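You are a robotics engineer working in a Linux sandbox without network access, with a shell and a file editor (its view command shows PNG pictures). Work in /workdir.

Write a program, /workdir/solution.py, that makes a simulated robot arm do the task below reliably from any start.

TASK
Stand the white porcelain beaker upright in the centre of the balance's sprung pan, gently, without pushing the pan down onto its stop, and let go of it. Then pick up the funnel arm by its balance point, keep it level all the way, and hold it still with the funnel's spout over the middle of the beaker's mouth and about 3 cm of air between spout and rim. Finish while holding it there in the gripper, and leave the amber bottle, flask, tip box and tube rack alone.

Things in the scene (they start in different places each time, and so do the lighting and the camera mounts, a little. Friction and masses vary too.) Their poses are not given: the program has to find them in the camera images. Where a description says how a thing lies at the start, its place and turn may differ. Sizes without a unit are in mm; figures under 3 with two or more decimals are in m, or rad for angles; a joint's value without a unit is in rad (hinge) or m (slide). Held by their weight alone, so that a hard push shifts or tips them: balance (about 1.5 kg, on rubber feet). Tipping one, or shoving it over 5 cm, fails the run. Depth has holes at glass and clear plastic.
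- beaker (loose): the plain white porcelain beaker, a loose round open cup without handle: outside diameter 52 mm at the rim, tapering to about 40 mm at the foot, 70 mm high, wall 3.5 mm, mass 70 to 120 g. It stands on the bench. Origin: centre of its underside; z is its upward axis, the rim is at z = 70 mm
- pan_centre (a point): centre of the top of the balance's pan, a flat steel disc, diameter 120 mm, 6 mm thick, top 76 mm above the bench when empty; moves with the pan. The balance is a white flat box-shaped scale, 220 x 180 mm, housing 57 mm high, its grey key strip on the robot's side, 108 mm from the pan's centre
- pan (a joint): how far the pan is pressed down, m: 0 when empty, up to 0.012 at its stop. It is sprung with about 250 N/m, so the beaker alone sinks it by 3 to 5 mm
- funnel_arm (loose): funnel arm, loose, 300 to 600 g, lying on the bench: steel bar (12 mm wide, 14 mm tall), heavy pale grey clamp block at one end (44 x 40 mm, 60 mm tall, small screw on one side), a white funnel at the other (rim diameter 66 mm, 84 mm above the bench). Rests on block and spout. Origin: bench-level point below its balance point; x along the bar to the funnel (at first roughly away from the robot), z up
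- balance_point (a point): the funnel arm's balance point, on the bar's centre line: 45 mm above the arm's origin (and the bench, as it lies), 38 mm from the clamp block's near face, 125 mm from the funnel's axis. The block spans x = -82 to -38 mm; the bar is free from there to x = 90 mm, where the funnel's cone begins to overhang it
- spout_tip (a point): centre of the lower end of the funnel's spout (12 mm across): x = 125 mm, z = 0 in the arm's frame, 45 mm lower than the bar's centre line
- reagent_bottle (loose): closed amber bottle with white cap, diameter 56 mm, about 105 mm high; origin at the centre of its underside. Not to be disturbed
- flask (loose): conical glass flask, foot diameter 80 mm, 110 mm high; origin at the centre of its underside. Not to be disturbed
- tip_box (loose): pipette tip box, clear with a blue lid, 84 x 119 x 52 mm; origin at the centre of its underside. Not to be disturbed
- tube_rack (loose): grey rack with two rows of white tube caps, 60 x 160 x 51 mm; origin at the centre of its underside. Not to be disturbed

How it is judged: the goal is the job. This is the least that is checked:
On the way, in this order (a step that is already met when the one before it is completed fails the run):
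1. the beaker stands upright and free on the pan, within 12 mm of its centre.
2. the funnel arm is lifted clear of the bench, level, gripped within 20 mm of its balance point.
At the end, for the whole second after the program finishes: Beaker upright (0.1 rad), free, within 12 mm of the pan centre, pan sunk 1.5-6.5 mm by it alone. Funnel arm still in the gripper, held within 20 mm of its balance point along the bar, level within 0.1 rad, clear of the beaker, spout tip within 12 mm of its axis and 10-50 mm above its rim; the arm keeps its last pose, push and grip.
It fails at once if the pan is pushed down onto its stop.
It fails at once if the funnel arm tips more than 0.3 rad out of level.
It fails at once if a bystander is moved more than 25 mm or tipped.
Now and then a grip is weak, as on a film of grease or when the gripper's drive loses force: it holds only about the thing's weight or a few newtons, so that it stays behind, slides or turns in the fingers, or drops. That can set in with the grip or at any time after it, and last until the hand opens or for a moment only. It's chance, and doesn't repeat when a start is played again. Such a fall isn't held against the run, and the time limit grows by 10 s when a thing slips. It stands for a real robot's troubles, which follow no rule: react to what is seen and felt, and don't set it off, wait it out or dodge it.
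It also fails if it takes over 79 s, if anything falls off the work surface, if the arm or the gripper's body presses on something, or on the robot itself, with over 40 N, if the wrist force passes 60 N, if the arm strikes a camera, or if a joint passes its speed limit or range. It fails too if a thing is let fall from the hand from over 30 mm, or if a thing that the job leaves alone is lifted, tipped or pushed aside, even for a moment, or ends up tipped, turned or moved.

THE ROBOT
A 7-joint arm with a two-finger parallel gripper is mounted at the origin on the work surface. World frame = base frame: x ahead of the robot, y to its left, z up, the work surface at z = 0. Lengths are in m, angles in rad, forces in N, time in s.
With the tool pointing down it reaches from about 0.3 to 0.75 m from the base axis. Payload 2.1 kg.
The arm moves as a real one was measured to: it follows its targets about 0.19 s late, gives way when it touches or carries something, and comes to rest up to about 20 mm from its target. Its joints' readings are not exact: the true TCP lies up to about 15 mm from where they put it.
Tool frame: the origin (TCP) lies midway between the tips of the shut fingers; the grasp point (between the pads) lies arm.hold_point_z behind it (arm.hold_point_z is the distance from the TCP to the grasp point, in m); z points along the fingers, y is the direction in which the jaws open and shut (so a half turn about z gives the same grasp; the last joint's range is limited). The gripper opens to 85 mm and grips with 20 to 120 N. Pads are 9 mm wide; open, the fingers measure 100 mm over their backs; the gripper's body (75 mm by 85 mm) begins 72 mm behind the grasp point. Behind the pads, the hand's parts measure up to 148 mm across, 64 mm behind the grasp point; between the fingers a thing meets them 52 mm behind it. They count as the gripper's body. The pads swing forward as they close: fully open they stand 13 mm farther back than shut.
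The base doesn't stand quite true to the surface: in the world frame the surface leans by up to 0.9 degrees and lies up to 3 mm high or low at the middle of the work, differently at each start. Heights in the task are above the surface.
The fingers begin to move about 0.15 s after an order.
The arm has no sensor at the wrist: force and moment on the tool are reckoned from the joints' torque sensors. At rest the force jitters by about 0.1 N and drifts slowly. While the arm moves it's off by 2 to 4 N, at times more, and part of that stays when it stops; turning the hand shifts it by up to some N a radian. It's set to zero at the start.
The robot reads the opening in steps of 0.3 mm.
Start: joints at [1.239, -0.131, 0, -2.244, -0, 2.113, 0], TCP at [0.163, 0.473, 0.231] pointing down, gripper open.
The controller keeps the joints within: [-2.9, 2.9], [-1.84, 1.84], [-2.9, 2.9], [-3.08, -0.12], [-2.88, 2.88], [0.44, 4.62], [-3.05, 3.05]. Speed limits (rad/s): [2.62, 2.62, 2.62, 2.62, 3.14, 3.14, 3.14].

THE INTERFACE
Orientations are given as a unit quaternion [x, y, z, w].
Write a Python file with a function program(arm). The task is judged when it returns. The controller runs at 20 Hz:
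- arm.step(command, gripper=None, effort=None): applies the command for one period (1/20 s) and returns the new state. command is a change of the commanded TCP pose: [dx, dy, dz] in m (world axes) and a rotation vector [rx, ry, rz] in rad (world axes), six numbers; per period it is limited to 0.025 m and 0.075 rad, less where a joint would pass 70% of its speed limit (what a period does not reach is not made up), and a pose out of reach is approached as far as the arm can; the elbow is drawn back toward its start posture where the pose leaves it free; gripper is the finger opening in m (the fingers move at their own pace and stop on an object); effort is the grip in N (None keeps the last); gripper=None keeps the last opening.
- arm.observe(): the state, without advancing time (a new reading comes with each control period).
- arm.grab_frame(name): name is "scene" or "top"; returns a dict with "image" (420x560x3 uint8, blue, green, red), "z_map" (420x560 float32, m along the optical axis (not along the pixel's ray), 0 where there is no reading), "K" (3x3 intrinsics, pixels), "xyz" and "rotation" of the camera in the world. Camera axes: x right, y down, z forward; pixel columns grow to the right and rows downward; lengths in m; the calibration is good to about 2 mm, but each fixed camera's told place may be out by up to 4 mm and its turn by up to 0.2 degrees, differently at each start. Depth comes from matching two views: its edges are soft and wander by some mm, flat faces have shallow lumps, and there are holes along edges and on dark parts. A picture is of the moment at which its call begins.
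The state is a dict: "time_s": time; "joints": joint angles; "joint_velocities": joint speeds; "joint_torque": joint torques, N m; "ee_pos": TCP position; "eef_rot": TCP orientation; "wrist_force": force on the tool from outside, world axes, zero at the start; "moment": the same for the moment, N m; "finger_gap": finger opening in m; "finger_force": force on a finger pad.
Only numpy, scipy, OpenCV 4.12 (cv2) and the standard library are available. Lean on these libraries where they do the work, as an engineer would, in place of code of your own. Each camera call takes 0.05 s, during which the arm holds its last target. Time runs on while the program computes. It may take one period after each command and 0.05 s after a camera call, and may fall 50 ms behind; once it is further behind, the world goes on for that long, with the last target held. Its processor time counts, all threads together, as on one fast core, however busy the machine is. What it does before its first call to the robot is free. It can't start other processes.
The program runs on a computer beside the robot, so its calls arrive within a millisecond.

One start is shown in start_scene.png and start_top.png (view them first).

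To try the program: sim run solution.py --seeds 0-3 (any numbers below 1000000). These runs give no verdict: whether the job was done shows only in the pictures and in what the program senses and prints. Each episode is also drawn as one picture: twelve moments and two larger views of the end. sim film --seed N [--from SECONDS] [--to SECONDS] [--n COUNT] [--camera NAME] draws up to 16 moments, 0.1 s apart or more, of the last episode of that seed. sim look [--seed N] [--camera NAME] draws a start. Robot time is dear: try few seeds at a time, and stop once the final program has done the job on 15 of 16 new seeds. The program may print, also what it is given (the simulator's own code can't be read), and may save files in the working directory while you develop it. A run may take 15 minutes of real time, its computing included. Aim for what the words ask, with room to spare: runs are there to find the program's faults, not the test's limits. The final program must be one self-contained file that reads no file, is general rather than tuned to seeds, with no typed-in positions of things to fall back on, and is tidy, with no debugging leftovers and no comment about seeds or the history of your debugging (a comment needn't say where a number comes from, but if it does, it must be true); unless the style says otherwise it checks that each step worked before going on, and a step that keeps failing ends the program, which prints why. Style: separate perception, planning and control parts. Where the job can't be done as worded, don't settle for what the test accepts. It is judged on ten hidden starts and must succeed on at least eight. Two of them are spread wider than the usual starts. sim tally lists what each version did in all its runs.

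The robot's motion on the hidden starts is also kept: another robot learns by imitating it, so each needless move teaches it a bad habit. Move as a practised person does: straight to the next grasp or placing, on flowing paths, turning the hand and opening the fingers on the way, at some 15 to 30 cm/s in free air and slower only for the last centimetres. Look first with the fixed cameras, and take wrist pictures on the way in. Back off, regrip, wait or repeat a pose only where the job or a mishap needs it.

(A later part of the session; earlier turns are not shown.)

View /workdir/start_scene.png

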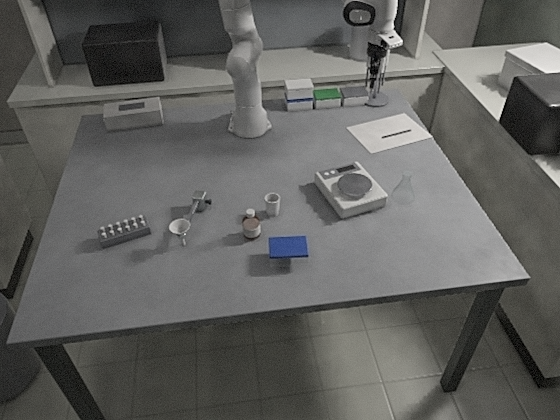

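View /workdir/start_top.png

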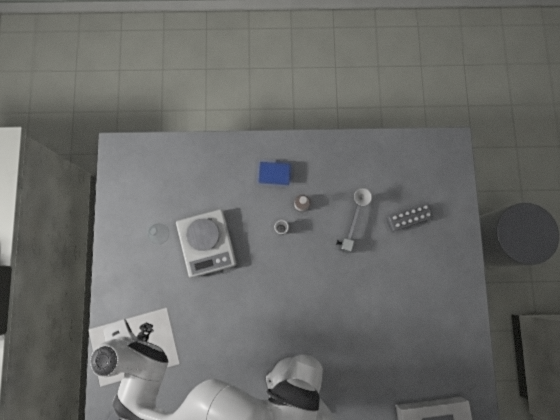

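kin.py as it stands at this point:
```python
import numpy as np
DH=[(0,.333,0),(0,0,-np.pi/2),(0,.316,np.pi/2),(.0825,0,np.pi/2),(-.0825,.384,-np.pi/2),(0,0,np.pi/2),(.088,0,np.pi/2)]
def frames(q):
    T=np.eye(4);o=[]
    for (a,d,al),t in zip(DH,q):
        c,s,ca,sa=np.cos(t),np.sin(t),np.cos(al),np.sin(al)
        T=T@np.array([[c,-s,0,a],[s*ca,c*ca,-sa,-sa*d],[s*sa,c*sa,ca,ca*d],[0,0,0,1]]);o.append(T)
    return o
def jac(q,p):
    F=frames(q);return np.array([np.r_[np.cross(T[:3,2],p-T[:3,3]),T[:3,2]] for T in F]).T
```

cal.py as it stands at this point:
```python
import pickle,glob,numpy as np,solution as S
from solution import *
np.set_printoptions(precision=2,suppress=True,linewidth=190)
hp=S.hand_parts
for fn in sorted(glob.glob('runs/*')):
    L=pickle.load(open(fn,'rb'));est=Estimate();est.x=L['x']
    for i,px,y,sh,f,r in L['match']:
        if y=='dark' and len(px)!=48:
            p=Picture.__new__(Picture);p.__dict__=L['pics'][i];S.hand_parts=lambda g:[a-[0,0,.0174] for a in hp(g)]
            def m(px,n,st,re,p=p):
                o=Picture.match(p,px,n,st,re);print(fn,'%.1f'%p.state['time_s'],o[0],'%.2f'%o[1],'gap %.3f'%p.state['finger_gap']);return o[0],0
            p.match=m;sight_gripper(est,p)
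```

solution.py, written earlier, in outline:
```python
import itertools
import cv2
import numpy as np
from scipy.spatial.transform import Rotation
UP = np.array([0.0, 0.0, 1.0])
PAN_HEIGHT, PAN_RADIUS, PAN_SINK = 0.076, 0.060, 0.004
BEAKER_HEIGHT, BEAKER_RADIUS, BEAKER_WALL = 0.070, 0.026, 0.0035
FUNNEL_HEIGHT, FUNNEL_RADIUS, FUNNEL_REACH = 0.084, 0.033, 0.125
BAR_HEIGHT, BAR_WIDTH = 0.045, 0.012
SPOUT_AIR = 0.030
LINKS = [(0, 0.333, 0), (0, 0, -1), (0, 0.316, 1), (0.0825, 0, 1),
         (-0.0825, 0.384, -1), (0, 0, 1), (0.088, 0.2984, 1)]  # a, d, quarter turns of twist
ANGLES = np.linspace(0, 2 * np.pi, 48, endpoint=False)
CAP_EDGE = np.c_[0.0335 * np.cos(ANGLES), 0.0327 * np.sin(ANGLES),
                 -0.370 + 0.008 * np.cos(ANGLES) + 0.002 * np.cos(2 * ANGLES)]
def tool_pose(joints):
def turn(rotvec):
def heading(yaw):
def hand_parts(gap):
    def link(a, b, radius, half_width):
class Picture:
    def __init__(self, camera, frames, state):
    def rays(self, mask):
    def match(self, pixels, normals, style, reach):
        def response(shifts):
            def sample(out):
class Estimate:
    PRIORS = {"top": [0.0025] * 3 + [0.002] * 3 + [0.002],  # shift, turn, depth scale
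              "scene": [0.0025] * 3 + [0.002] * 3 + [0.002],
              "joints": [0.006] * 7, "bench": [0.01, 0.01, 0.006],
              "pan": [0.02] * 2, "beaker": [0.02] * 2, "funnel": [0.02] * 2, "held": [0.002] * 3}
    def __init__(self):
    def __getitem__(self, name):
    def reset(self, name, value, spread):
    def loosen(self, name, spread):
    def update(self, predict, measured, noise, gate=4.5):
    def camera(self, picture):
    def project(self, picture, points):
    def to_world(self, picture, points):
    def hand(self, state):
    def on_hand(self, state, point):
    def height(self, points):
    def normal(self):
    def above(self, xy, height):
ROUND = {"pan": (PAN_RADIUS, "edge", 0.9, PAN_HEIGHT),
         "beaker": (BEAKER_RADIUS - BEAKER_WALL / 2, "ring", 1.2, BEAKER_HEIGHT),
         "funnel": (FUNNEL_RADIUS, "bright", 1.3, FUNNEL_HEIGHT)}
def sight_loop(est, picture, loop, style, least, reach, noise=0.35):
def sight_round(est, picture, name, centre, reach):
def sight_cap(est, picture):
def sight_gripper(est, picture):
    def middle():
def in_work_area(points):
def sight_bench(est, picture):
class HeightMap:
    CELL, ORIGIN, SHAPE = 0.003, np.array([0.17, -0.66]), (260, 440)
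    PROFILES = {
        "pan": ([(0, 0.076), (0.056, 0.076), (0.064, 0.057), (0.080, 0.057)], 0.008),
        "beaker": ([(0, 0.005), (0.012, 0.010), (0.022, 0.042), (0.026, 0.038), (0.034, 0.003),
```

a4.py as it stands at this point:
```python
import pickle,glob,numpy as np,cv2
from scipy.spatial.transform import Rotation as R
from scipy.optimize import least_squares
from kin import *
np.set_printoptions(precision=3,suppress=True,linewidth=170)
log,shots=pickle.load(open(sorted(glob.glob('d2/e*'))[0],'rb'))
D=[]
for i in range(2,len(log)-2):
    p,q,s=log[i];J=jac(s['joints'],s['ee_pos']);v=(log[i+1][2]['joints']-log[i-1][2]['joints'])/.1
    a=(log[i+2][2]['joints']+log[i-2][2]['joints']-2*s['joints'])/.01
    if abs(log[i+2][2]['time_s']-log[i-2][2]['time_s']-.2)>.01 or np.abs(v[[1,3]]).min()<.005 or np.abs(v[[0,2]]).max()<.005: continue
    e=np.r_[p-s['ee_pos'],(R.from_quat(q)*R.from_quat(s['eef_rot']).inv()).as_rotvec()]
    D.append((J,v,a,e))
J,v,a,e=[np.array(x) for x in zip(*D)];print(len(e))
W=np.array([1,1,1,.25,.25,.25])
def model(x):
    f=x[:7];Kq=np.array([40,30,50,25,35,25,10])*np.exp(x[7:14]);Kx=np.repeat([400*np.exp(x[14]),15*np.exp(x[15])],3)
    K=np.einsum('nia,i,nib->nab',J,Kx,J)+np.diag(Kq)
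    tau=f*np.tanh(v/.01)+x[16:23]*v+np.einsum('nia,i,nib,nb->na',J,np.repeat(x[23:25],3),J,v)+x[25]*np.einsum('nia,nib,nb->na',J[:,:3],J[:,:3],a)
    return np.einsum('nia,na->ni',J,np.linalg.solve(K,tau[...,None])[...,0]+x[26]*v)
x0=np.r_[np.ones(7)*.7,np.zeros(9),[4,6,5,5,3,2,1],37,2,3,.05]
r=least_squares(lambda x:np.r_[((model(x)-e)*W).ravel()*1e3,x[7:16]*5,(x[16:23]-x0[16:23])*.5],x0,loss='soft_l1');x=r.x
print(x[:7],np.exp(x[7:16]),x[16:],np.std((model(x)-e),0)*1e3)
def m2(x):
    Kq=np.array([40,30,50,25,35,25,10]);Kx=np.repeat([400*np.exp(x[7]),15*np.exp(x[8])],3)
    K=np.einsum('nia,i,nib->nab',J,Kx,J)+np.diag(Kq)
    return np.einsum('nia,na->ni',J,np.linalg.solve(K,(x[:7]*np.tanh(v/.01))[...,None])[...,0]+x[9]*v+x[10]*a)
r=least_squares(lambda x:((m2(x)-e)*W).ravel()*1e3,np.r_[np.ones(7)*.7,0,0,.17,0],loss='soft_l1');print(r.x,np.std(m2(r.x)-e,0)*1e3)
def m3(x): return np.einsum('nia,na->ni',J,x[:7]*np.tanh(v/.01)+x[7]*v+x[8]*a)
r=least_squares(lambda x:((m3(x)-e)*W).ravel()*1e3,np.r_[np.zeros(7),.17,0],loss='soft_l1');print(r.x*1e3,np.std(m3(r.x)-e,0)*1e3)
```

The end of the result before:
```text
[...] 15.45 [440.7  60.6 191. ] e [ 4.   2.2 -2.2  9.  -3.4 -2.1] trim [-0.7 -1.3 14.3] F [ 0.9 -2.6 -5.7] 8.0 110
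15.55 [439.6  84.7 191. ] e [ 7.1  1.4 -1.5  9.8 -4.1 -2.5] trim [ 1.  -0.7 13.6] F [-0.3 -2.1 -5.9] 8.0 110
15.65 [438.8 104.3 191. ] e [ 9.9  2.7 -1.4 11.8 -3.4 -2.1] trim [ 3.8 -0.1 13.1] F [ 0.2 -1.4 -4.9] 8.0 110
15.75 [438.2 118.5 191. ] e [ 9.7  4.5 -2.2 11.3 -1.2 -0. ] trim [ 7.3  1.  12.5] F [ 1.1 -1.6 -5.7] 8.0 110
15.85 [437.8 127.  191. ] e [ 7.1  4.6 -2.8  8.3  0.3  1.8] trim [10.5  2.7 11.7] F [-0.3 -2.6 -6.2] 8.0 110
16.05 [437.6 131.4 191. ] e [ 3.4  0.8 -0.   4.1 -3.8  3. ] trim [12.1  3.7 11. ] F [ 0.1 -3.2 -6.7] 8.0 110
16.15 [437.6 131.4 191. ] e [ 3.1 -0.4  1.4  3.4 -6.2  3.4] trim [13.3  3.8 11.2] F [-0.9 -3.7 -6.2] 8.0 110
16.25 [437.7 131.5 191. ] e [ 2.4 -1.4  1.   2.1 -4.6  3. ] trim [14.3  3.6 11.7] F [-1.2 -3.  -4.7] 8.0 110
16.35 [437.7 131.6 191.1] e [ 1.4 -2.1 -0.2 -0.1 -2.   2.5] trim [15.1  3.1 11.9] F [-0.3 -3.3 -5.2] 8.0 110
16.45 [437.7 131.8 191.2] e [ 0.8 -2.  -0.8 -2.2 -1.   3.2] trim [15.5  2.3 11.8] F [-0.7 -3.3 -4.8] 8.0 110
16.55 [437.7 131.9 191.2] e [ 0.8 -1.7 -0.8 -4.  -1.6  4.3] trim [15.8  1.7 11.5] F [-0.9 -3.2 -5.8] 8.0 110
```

```bash
cd /workdir; export OMP_NUM_THREADS=1 OPENBLAS_NUM_THREADS=1; cat > id2.py <<'E'
import pickle,glob,numpy as np
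from scipy.spatial.transform import Rotation as R
from scipy.optimize import least_squares
from scipy.interpolate import CubicSpline
from kin import *
np.set_printoptions(precision=3,suppress=True,linewidth=170)
logs=[[(s[5],R.from_matrix(s[6]),s[0]) for s in pickle.load(open(f,'rb'))['steps']] for f in sorted(glob.glob('runs/*'))[:4]]
logs.append([(p,R.from_quat(q),s) for p,q,s in pickle.load(open(sorted(glob.glob('d2/e*'))[0],'rb'))[0]])
D=[]
for L in logs:
    t=np.array([s['time_s'] for *_,s in L]);Q=CubicSpline(t,[s['joints'] for *_,s in L])
    for i in range(3,len(L)-3):
        p,r,s=L[i]
        if abs(t[i+2]-t[i-2]-.2)>.02 or s['finger_force']>60: continue
        v=(Q(t[i]+.04)-Q(t[i]-.04))/.08;a=(Q(t[i]+.07)+Q(t[i]-.07)-2*Q(t[i]))/.0049
        if np.abs(v[[1,3,5]]).min()<.015 or abs(v[[0,2]]).max()<.015: continue
        D.append((jac(s['joints'],s['ee_pos']),v,a,np.r_[p-s['ee_pos'],(r*R.from_quat(s['eef_rot']).inv()).as_rotvec()],s['joint_torque']))
J,v,a,e,tq=[np.array(x) for x in zip(*D)];print(len(e));W=np.array([1,1,1,.25,.25,.25]);sg=np.tanh(v/.015)
def lin(name,cols):
    A=np.concatenate(cols,2);A2=(A*W[:,None]).reshape(-1,A.shape[2]);x=np.linalg.lstsq(A2,(e*W).ravel())[0];print(name,x*1e3,np.std(A@x-e,0)*1e3);return x
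d=lambda z:J*z[:,None];sm=lambda z:d(z).sum(2,keepdims=True);one=np.ones_like(v)
lin('va',[sm(v),sm(a),d(one)]);lin('va+f',[sm(v),sm(a),d(sg),d(one)]);lin('diag',[d(v),d(a),d(sg),d(one)])
Kq0=np.array([40,30,50,25,35,25,10.])
def model(x):
    K=np.einsum('nia,i,nib->nab',J,np.repeat([400*np.exp(x[7]),15*np.exp(x[8])],3),J)+np.diag(Kq0)
    tau=x[:7]*sg+x[9:16]*v+x[16:23]*a+x[23:30]+x[32]*abs(tq)*sg
    return np.einsum('nia,na->ni',J,np.linalg.solve(K,tau[...,None])[...,0]+x[30]*v+x[31]*a)
r=least_squares(lambda x:np.r_[((model(x)-e)*W).ravel()*1e3,x[9:30]*3,(x[:7]-.7)*10],np.r_[np.ones(7)*.7,np.zeros(23),.17,0,0],loss='soft_l1');x=r.x
print(x[:7],np.exp(x[7:9]),x[9:16],x[16:23],x[23:30],x[30:],np.std(model(x)-e,0)*1e3,sep='\n')
def model(x):
    K=np.einsum('nia,i,nib->nab',J,np.repeat([400*np.exp(x[7]),15*np.exp(x[8])],3),J)+np.diag(Kq0)
    return np.einsum('nia,na->ni',J,np.linalg.solve(K,(x[:7]*sg+x[11:18])[...,None])[...,0]+x[9]*v+x[10]*a)
r=least_squares(lambda x:np.r_[((model(x)-e)*W).ravel()*1e3,x[11:]*3,(x[:7]-.7)*10],np.r_[np.ones(7)*.7,0,0,.17,0,np.zeros(7)],loss='soft_l1');x=r.x
print(x[:7],np.exp(x[7:9]),x[9:],np.std(model(x)-e,0)*1e3,sep='\n')
E
python3 id2.py
cat > cal.py <<'E'
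import pickle,glob,numpy as np,solution as S
from solution import *
np.set_printoptions(precision=2,suppress=True,linewidth=190)
Estimate.PRIORS.update(cap=[.005]*3,grip=[.002,.002,.005],k=[.03,.03],f=[.003,.003])
_p=Estimate.project
def project(self,p,pts):
    uv=_p(self,p,pts);c=p.K[:2,2];n=(uv-c)/p.K[0,0];i=int(p.camera=='top');return c+(uv-c)*(1+self['f'][i]+self['k'][i]*(n*n).sum(-1,keepdims=True))
_tw=Estimate.to_world
def tw(self,p,pts):
    i=int(p.camera=='top');pts=pts.copy();n=pts[:,:2]/pts[:,2:];pts[:,:2]/=1+self['f'][i]+self['k'][i]*(n*n).sum(-1,keepdims=True);return _tw(self,p,pts)
Estimate.project=project;Estimate.to_world=tw
_oh=Estimate.on_hand
def oh(self,st,pt):
    if np.ndim(pt)==2 and len(pt)==48 and pt[0,2]<-.3: return _oh(self,st,pt+self['cap']@turn(UP*st['joints'][6]))
    return _oh(self,st,pt+self['grip'])
Estimate.on_hand=oh
_u=Estimate.update;RES=[]
def u(self,pr,m,n,*a):
    r=_u(self,pr,m,n,*a);RES.append((pr,m,r));return r
Estimate.update=u
prev=None;G=slice(-10,None)
for fn in sorted(glob.glob('runs/*')):
    L=pickle.load(open(fn,'rb'));est=Estimate();P=[];RES.clear()
    if prev: est.x[G]=prev.x[G];est.cov[G,G]=prev.cov[G,G]
    for d in L['pics']: p=Picture.__new__(Picture);p.__dict__=d;P.append(p)
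    sight_bench(est,P[0]);sight_bench(est,P[1]);H=HeightMap(est,P[0])
    for n in ROUND:
        est.reset(n,H.find(n),.008)
        for p in P[:2]: sight_round(est,p,n,lambda n=n:est.above(est[n],ROUND[n][3]),5)
    for i,p in enumerate(P):
        if i==1: continue
        sight_cap(est,p)
        if p.camera=='scene': sight_gripper(est,p)
    print(fn,est['joints']*1e3,est.x[G]*1e3,sum(not r for *_,r in RES));prev=est
    print('    ',np.array([m-pr() for pr,m,r in RES[2:8]]).ravel(),np.std([m-pr() for pr,m,r in RES[8:]],0))
print(np.diag(est.cov)[G]**.5*1e3)
E
python3 cal.py
```

```text
383
va [186.864  18.289   3.531  -7.628  -5.99   -7.231   2.137   9.188  -7.719] [ 8.421  5.048  4.81  14.069 16.235 11.991]
va+f [201.517  18.359  -5.562   1.302  -4.661   3.745   9.827   9.029  10.06   -0.11   -7.106  -2.166  -6.35    1.903   6.629  -2.45 ] [ 6.871  4.793  5.427 11.713 12.068  7.345]
diag [166.149 213.761 174.57  227.863 136.208 272.723 191.346  17.68   22.822  14.188  18.071  -3.563  12.339  10.286   1.36    3.461   0.83   -0.748  17.714  -1.89   13.526
  -0.544  -7.496  -3.285  -7.342   3.393   9.856  -3.542] [ 4.946  3.136  5.041  9.228 12.302  8.141]
[0.247 0.212 0.335 0.236 0.456 0.295 0.17 ]
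[0.227 0.06 ]
[6.142 5.101 6.055 5.876 3.145 2.651 1.03 ]
[ 0.483  0.62  -0.019  0.339 -0.347 -0.098 -0.007]
[-0.255 -0.395  0.051 -0.059 -0.144  0.28   0.003]
[0.095 0.014 0.003]
[3.122 2.814 3.49  7.158 4.216 5.711]
[ 0.06   1.684 -0.835  1.384  0.825  0.68   0.522]
[0.872 1.707]
[ 0.172  0.018 -0.816 -0.709  0.378  0.649 -0.087  0.573 -0.017]
[4.937 4.096 4.836 8.617 8.602 7.626]
runs/3144311.pkl [ 0.52  0.    5.39 -4.19 -0.02 -4.39  0.01] [ 0.38  0.9  -0.22  0.76 -1.31 -0.17 -0.29 -5.63 -2.45  1.19] 0
     [-0.18  0.26 -0.09  0.42  0.05 -0.01  0.06 -0.09 -0.09 -0.05 -0.03 -0.11] [0.16 0.2 ]
runs/3212723.pkl [-0.22  2.89  6.11 -0.82  4.64 -1.21 -0.03] [-0.19  1.1  -0.13  0.36 -1.42 -0.86  3.98 -4.45 -2.23  1.8 ] 1
     [-0.17 -0.03 -0.14  0.02 -0.02 -0.01  0.01 -0.07  0.01  0.1   0.04  0.04] [0.22 1.11]
runs/3275352.pkl [-1.44 -1.22  7.37 -8.74 -2.3  -4.34 -0.  ] [-0.12  1.61 -2.13 -0.83 -0.87 -0.78  5.3  -3.91 -1.83 -0.19] 0
     [ 0.22 -0.04  0.21 -0.13 -0.02  0.13  0.03  0.16 -0.15  0.09 -0.05  0.06] [0.19 0.34]
runs/3337256.pkl [ 0.92  0.1   5.64 -4.27  2.73 -0.36  0.05] [-0.12  1.84 -1.46 -1.34 -0.98  0.48  4.95 -3.23 -2.22 -0.54] 0
     [-0.11 -0.08 -0.11 -0.04 -0.04 -0.02 -0.04 -0.04 -0.1   0.06 -0.07  0.01] [0.11 0.37]
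[ 0.59  0.84  1.44  1.15  0.68  1.63 10.    6.64  1.44  1.45]
```

```bash
cd /workdir; export OMP_NUM_THREADS=1 OPENBLAS_NUM_THREADS=1; cat > id3.py <<'E'
import pickle,glob,numpy as np
from scipy.spatial.transform import Rotation as R
from scipy.optimize import least_squares
from scipy.interpolate import CubicSpline
from scipy.ndimage import gaussian_filter1d as gf
from kin import *
np.set_printoptions(precision=3,suppress=True,linewidth=170)
logs=[[(s[5],R.from_matrix(s[6]),s[0]) for s in pickle.load(open(f,'rb'))['steps']] for f in sorted(glob.glob('runs/*'))[:4]]
D=[]
for L in logs:
    t=np.array([s['time_s'] for *_,s in L]);Q=CubicSpline(t,[s['joints'] for *_,s in L]);U=np.array([np.r_[p-s['ee_pos'],(r*R.from_quat(s['eef_rot']).inv()).as_rotvec()] for p,r,s in L])
    for i in range(3,len(L)-3):
        p,r,s=L[i];J=jac(s['joints'],s['ee_pos']);P=np.linalg.pinv(J)@J
        v=(Q(t[i]+.04)-Q(t[i]-.04))/.08;a=(Q(t[i]+.07)+Q(t[i]-.07)-2*Q(t[i]))/.0049;jk=(Q(t[i]+.12)-2*Q(t[i]+.06)+2*Q(t[i]-.06)-Q(t[i]-.12))/(2*.06**3)
        D.append((J,P@v,P@a,P@jk,v,U[i],abs(t[i+2]-t[i-2]-.2)<.02,s['finger_force']>60))
J,v,a,jk,vt,e,ok,ld=[np.array(x) for x in zip(*D)];W=np.array([1,1,1,.25,.25,.25])
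def hyst(v,w):
    z=np.zeros(7);o=[]
    for x in v: z=np.clip(z+x*.05/w,-1,1);o.append(z)
    return np.array(o)
hp=lambda x:(gf(x,1,axis=0)-gf(x,12,axis=0))[ok]
def lin(name,cols):
    A=hp(np.concatenate(cols+[ld[:,None,None]*np.eye(6)[None,:,2:3]],2));b=hp(e);x=np.linalg.lstsq((A*W[:,None]).reshape(-1,A.shape[2]),(b*W).ravel())[0];print(name,np.std(A@x-b,0)*1e3,(x*1e3).round(1));return x
d=lambda z:J*z[:,None];sm=lambda z:d(z).sum(2,keepdims=True)
lin('va',[sm(v),sm(a)]);lin('vaj',[sm(v),sm(a),sm(jk)])
for nm,sg in (('tanh',np.tanh(v/.02)),('h2',hyst(v,.002)),('h5',hyst(v,.005)),('true',hyst(vt,.002))):
    lin(nm+' f',[sm(v),sm(a),sm(jk),d(sg)]);lin(nm+' diag',[d(v),d(a),sm(jk),d(sg)])
    JJ=np.einsum('nia,nja->nij',J/np.array([40,30,50,25,35,25,10.]),J)
    xa=np.einsum('nia,na->ni',J,a)
    lin(nm+' diag+m',[d(v),d(a),sm(jk),d(sg),np.einsum('nij,nj->ni',JJ[:,:,:3],xa[:,:3])[...,None]])
E
python3 id3.py
```

```text
va [3.656 2.155 3.17  6.827 7.976 3.306] [164.3  21.5   7.7]
vaj [3.524 1.952 2.09  6.495 7.452 3.168] [189.2  21.    1.1   7.4]
tanh f [3.115 1.944 1.941 6.027 5.952 3.281] [191.9  20.3   1.2  -3.9   4.1  -2.6   4.3   4.3  10.7   2.6   7. ]
tanh diag [2.459 1.523 1.732 5.561 5.388 3.316] [164.7 209.8 153.8 222.7 196.2 244.9 176.8  18.   22.5  13.7  20.7   8.1  20.5  13.3   1.3  -0.    3.8   2.5   1.5   6.1   6.3   5.5   6.9]
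tanh diag+m [2.306 1.509 1.743 5.391 4.975 3.307] [ 166.7  209.3  151.3  220.7  197.1  243.1  176.9   24.5   28.6   17.4   27.2    9.3   21.2   14.6    1.3   -0.2    3.7    2.5    1.9    5.7    7.1    5.  -319.8    6.8]
h2 f [3.054 2.089 1.977 5.832 6.361 3.447] [197.5  21.1   1.3  -5.1   1.8  -4.3   1.1   4.8   7.2   1.7   7.4]
h2 diag [2.409 1.569 1.838 5.699 5.794 3.281] [167.5 215.  167.6 224.8 208.1 245.7 180.5  18.6  22.9  14.8  20.6   9.7  20.   13.6   1.3  -1.1   1.4   0.    0.1   4.3   4.8   3.4   6.9]
h2 diag+m [2.276 1.574 1.829 5.504 5.448 3.251] [ 169.3  214.9  165.8  224.   208.2  244.8  180.2   24.9   28.8   18.4   26.9   10.8   20.7   14.8    1.3   -1.2    1.3   -0.1    0.1    4.1    5.1    3.1 -305.7    6.9]
h5 f [2.958 2.023 1.974 5.98  6.463 3.537] [201.2  21.1   1.3  -6.    0.9  -5.2   0.5   5.1   7.3   0.8   7.6]
h5 diag [2.407 1.565 1.836 5.845 5.976 3.304] [167.7 216.3 168.6 224.8 209.5 245.6 180.2  18.6  23.   15.4  20.6  10.2  20.4  13.6   1.3  -2.    0.6   0.   -0.2   4.6   4.2   2.7   7.1]
h5 diag+m [2.28  1.57  1.823 5.649 5.656 3.287] [ 169.8  216.3  167.2  224.2  209.3  245.   179.9   24.7   28.8   18.9   26.8   11.3   21.1   14.8    1.3   -2.     0.5   -0.2   -0.3    4.5    4.3    2.4 -301.2    7.1]
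true f [2.969 2.007 1.965 6.016 6.505 3.628] [202.3  20.8   1.3  -7.2   1.3  -5.3   0.7   3.9   6.5   2.8   7.8]
true diag [2.425 1.558 1.83  5.781 5.95  3.21 ] [167.3 216.  178.5 225.1 208.1 247.5 178.   18.8  22.9  13.8  20.8   8.8  20.2  13.1   1.3  -1.1   1.2  -2.3   0.1   4.    3.9   4.2   7.1]
true diag+m [2.29  1.558 1.822 5.585 5.627 3.189] [ 168.9  215.9  177.   224.3  208.4  246.4  177.7   25.1   28.8   17.4   27.    10.    20.9   14.4    1.3   -1.2    0.9   -2.4    0.     3.8    4.1    3.8 -307.3    7.1]
```

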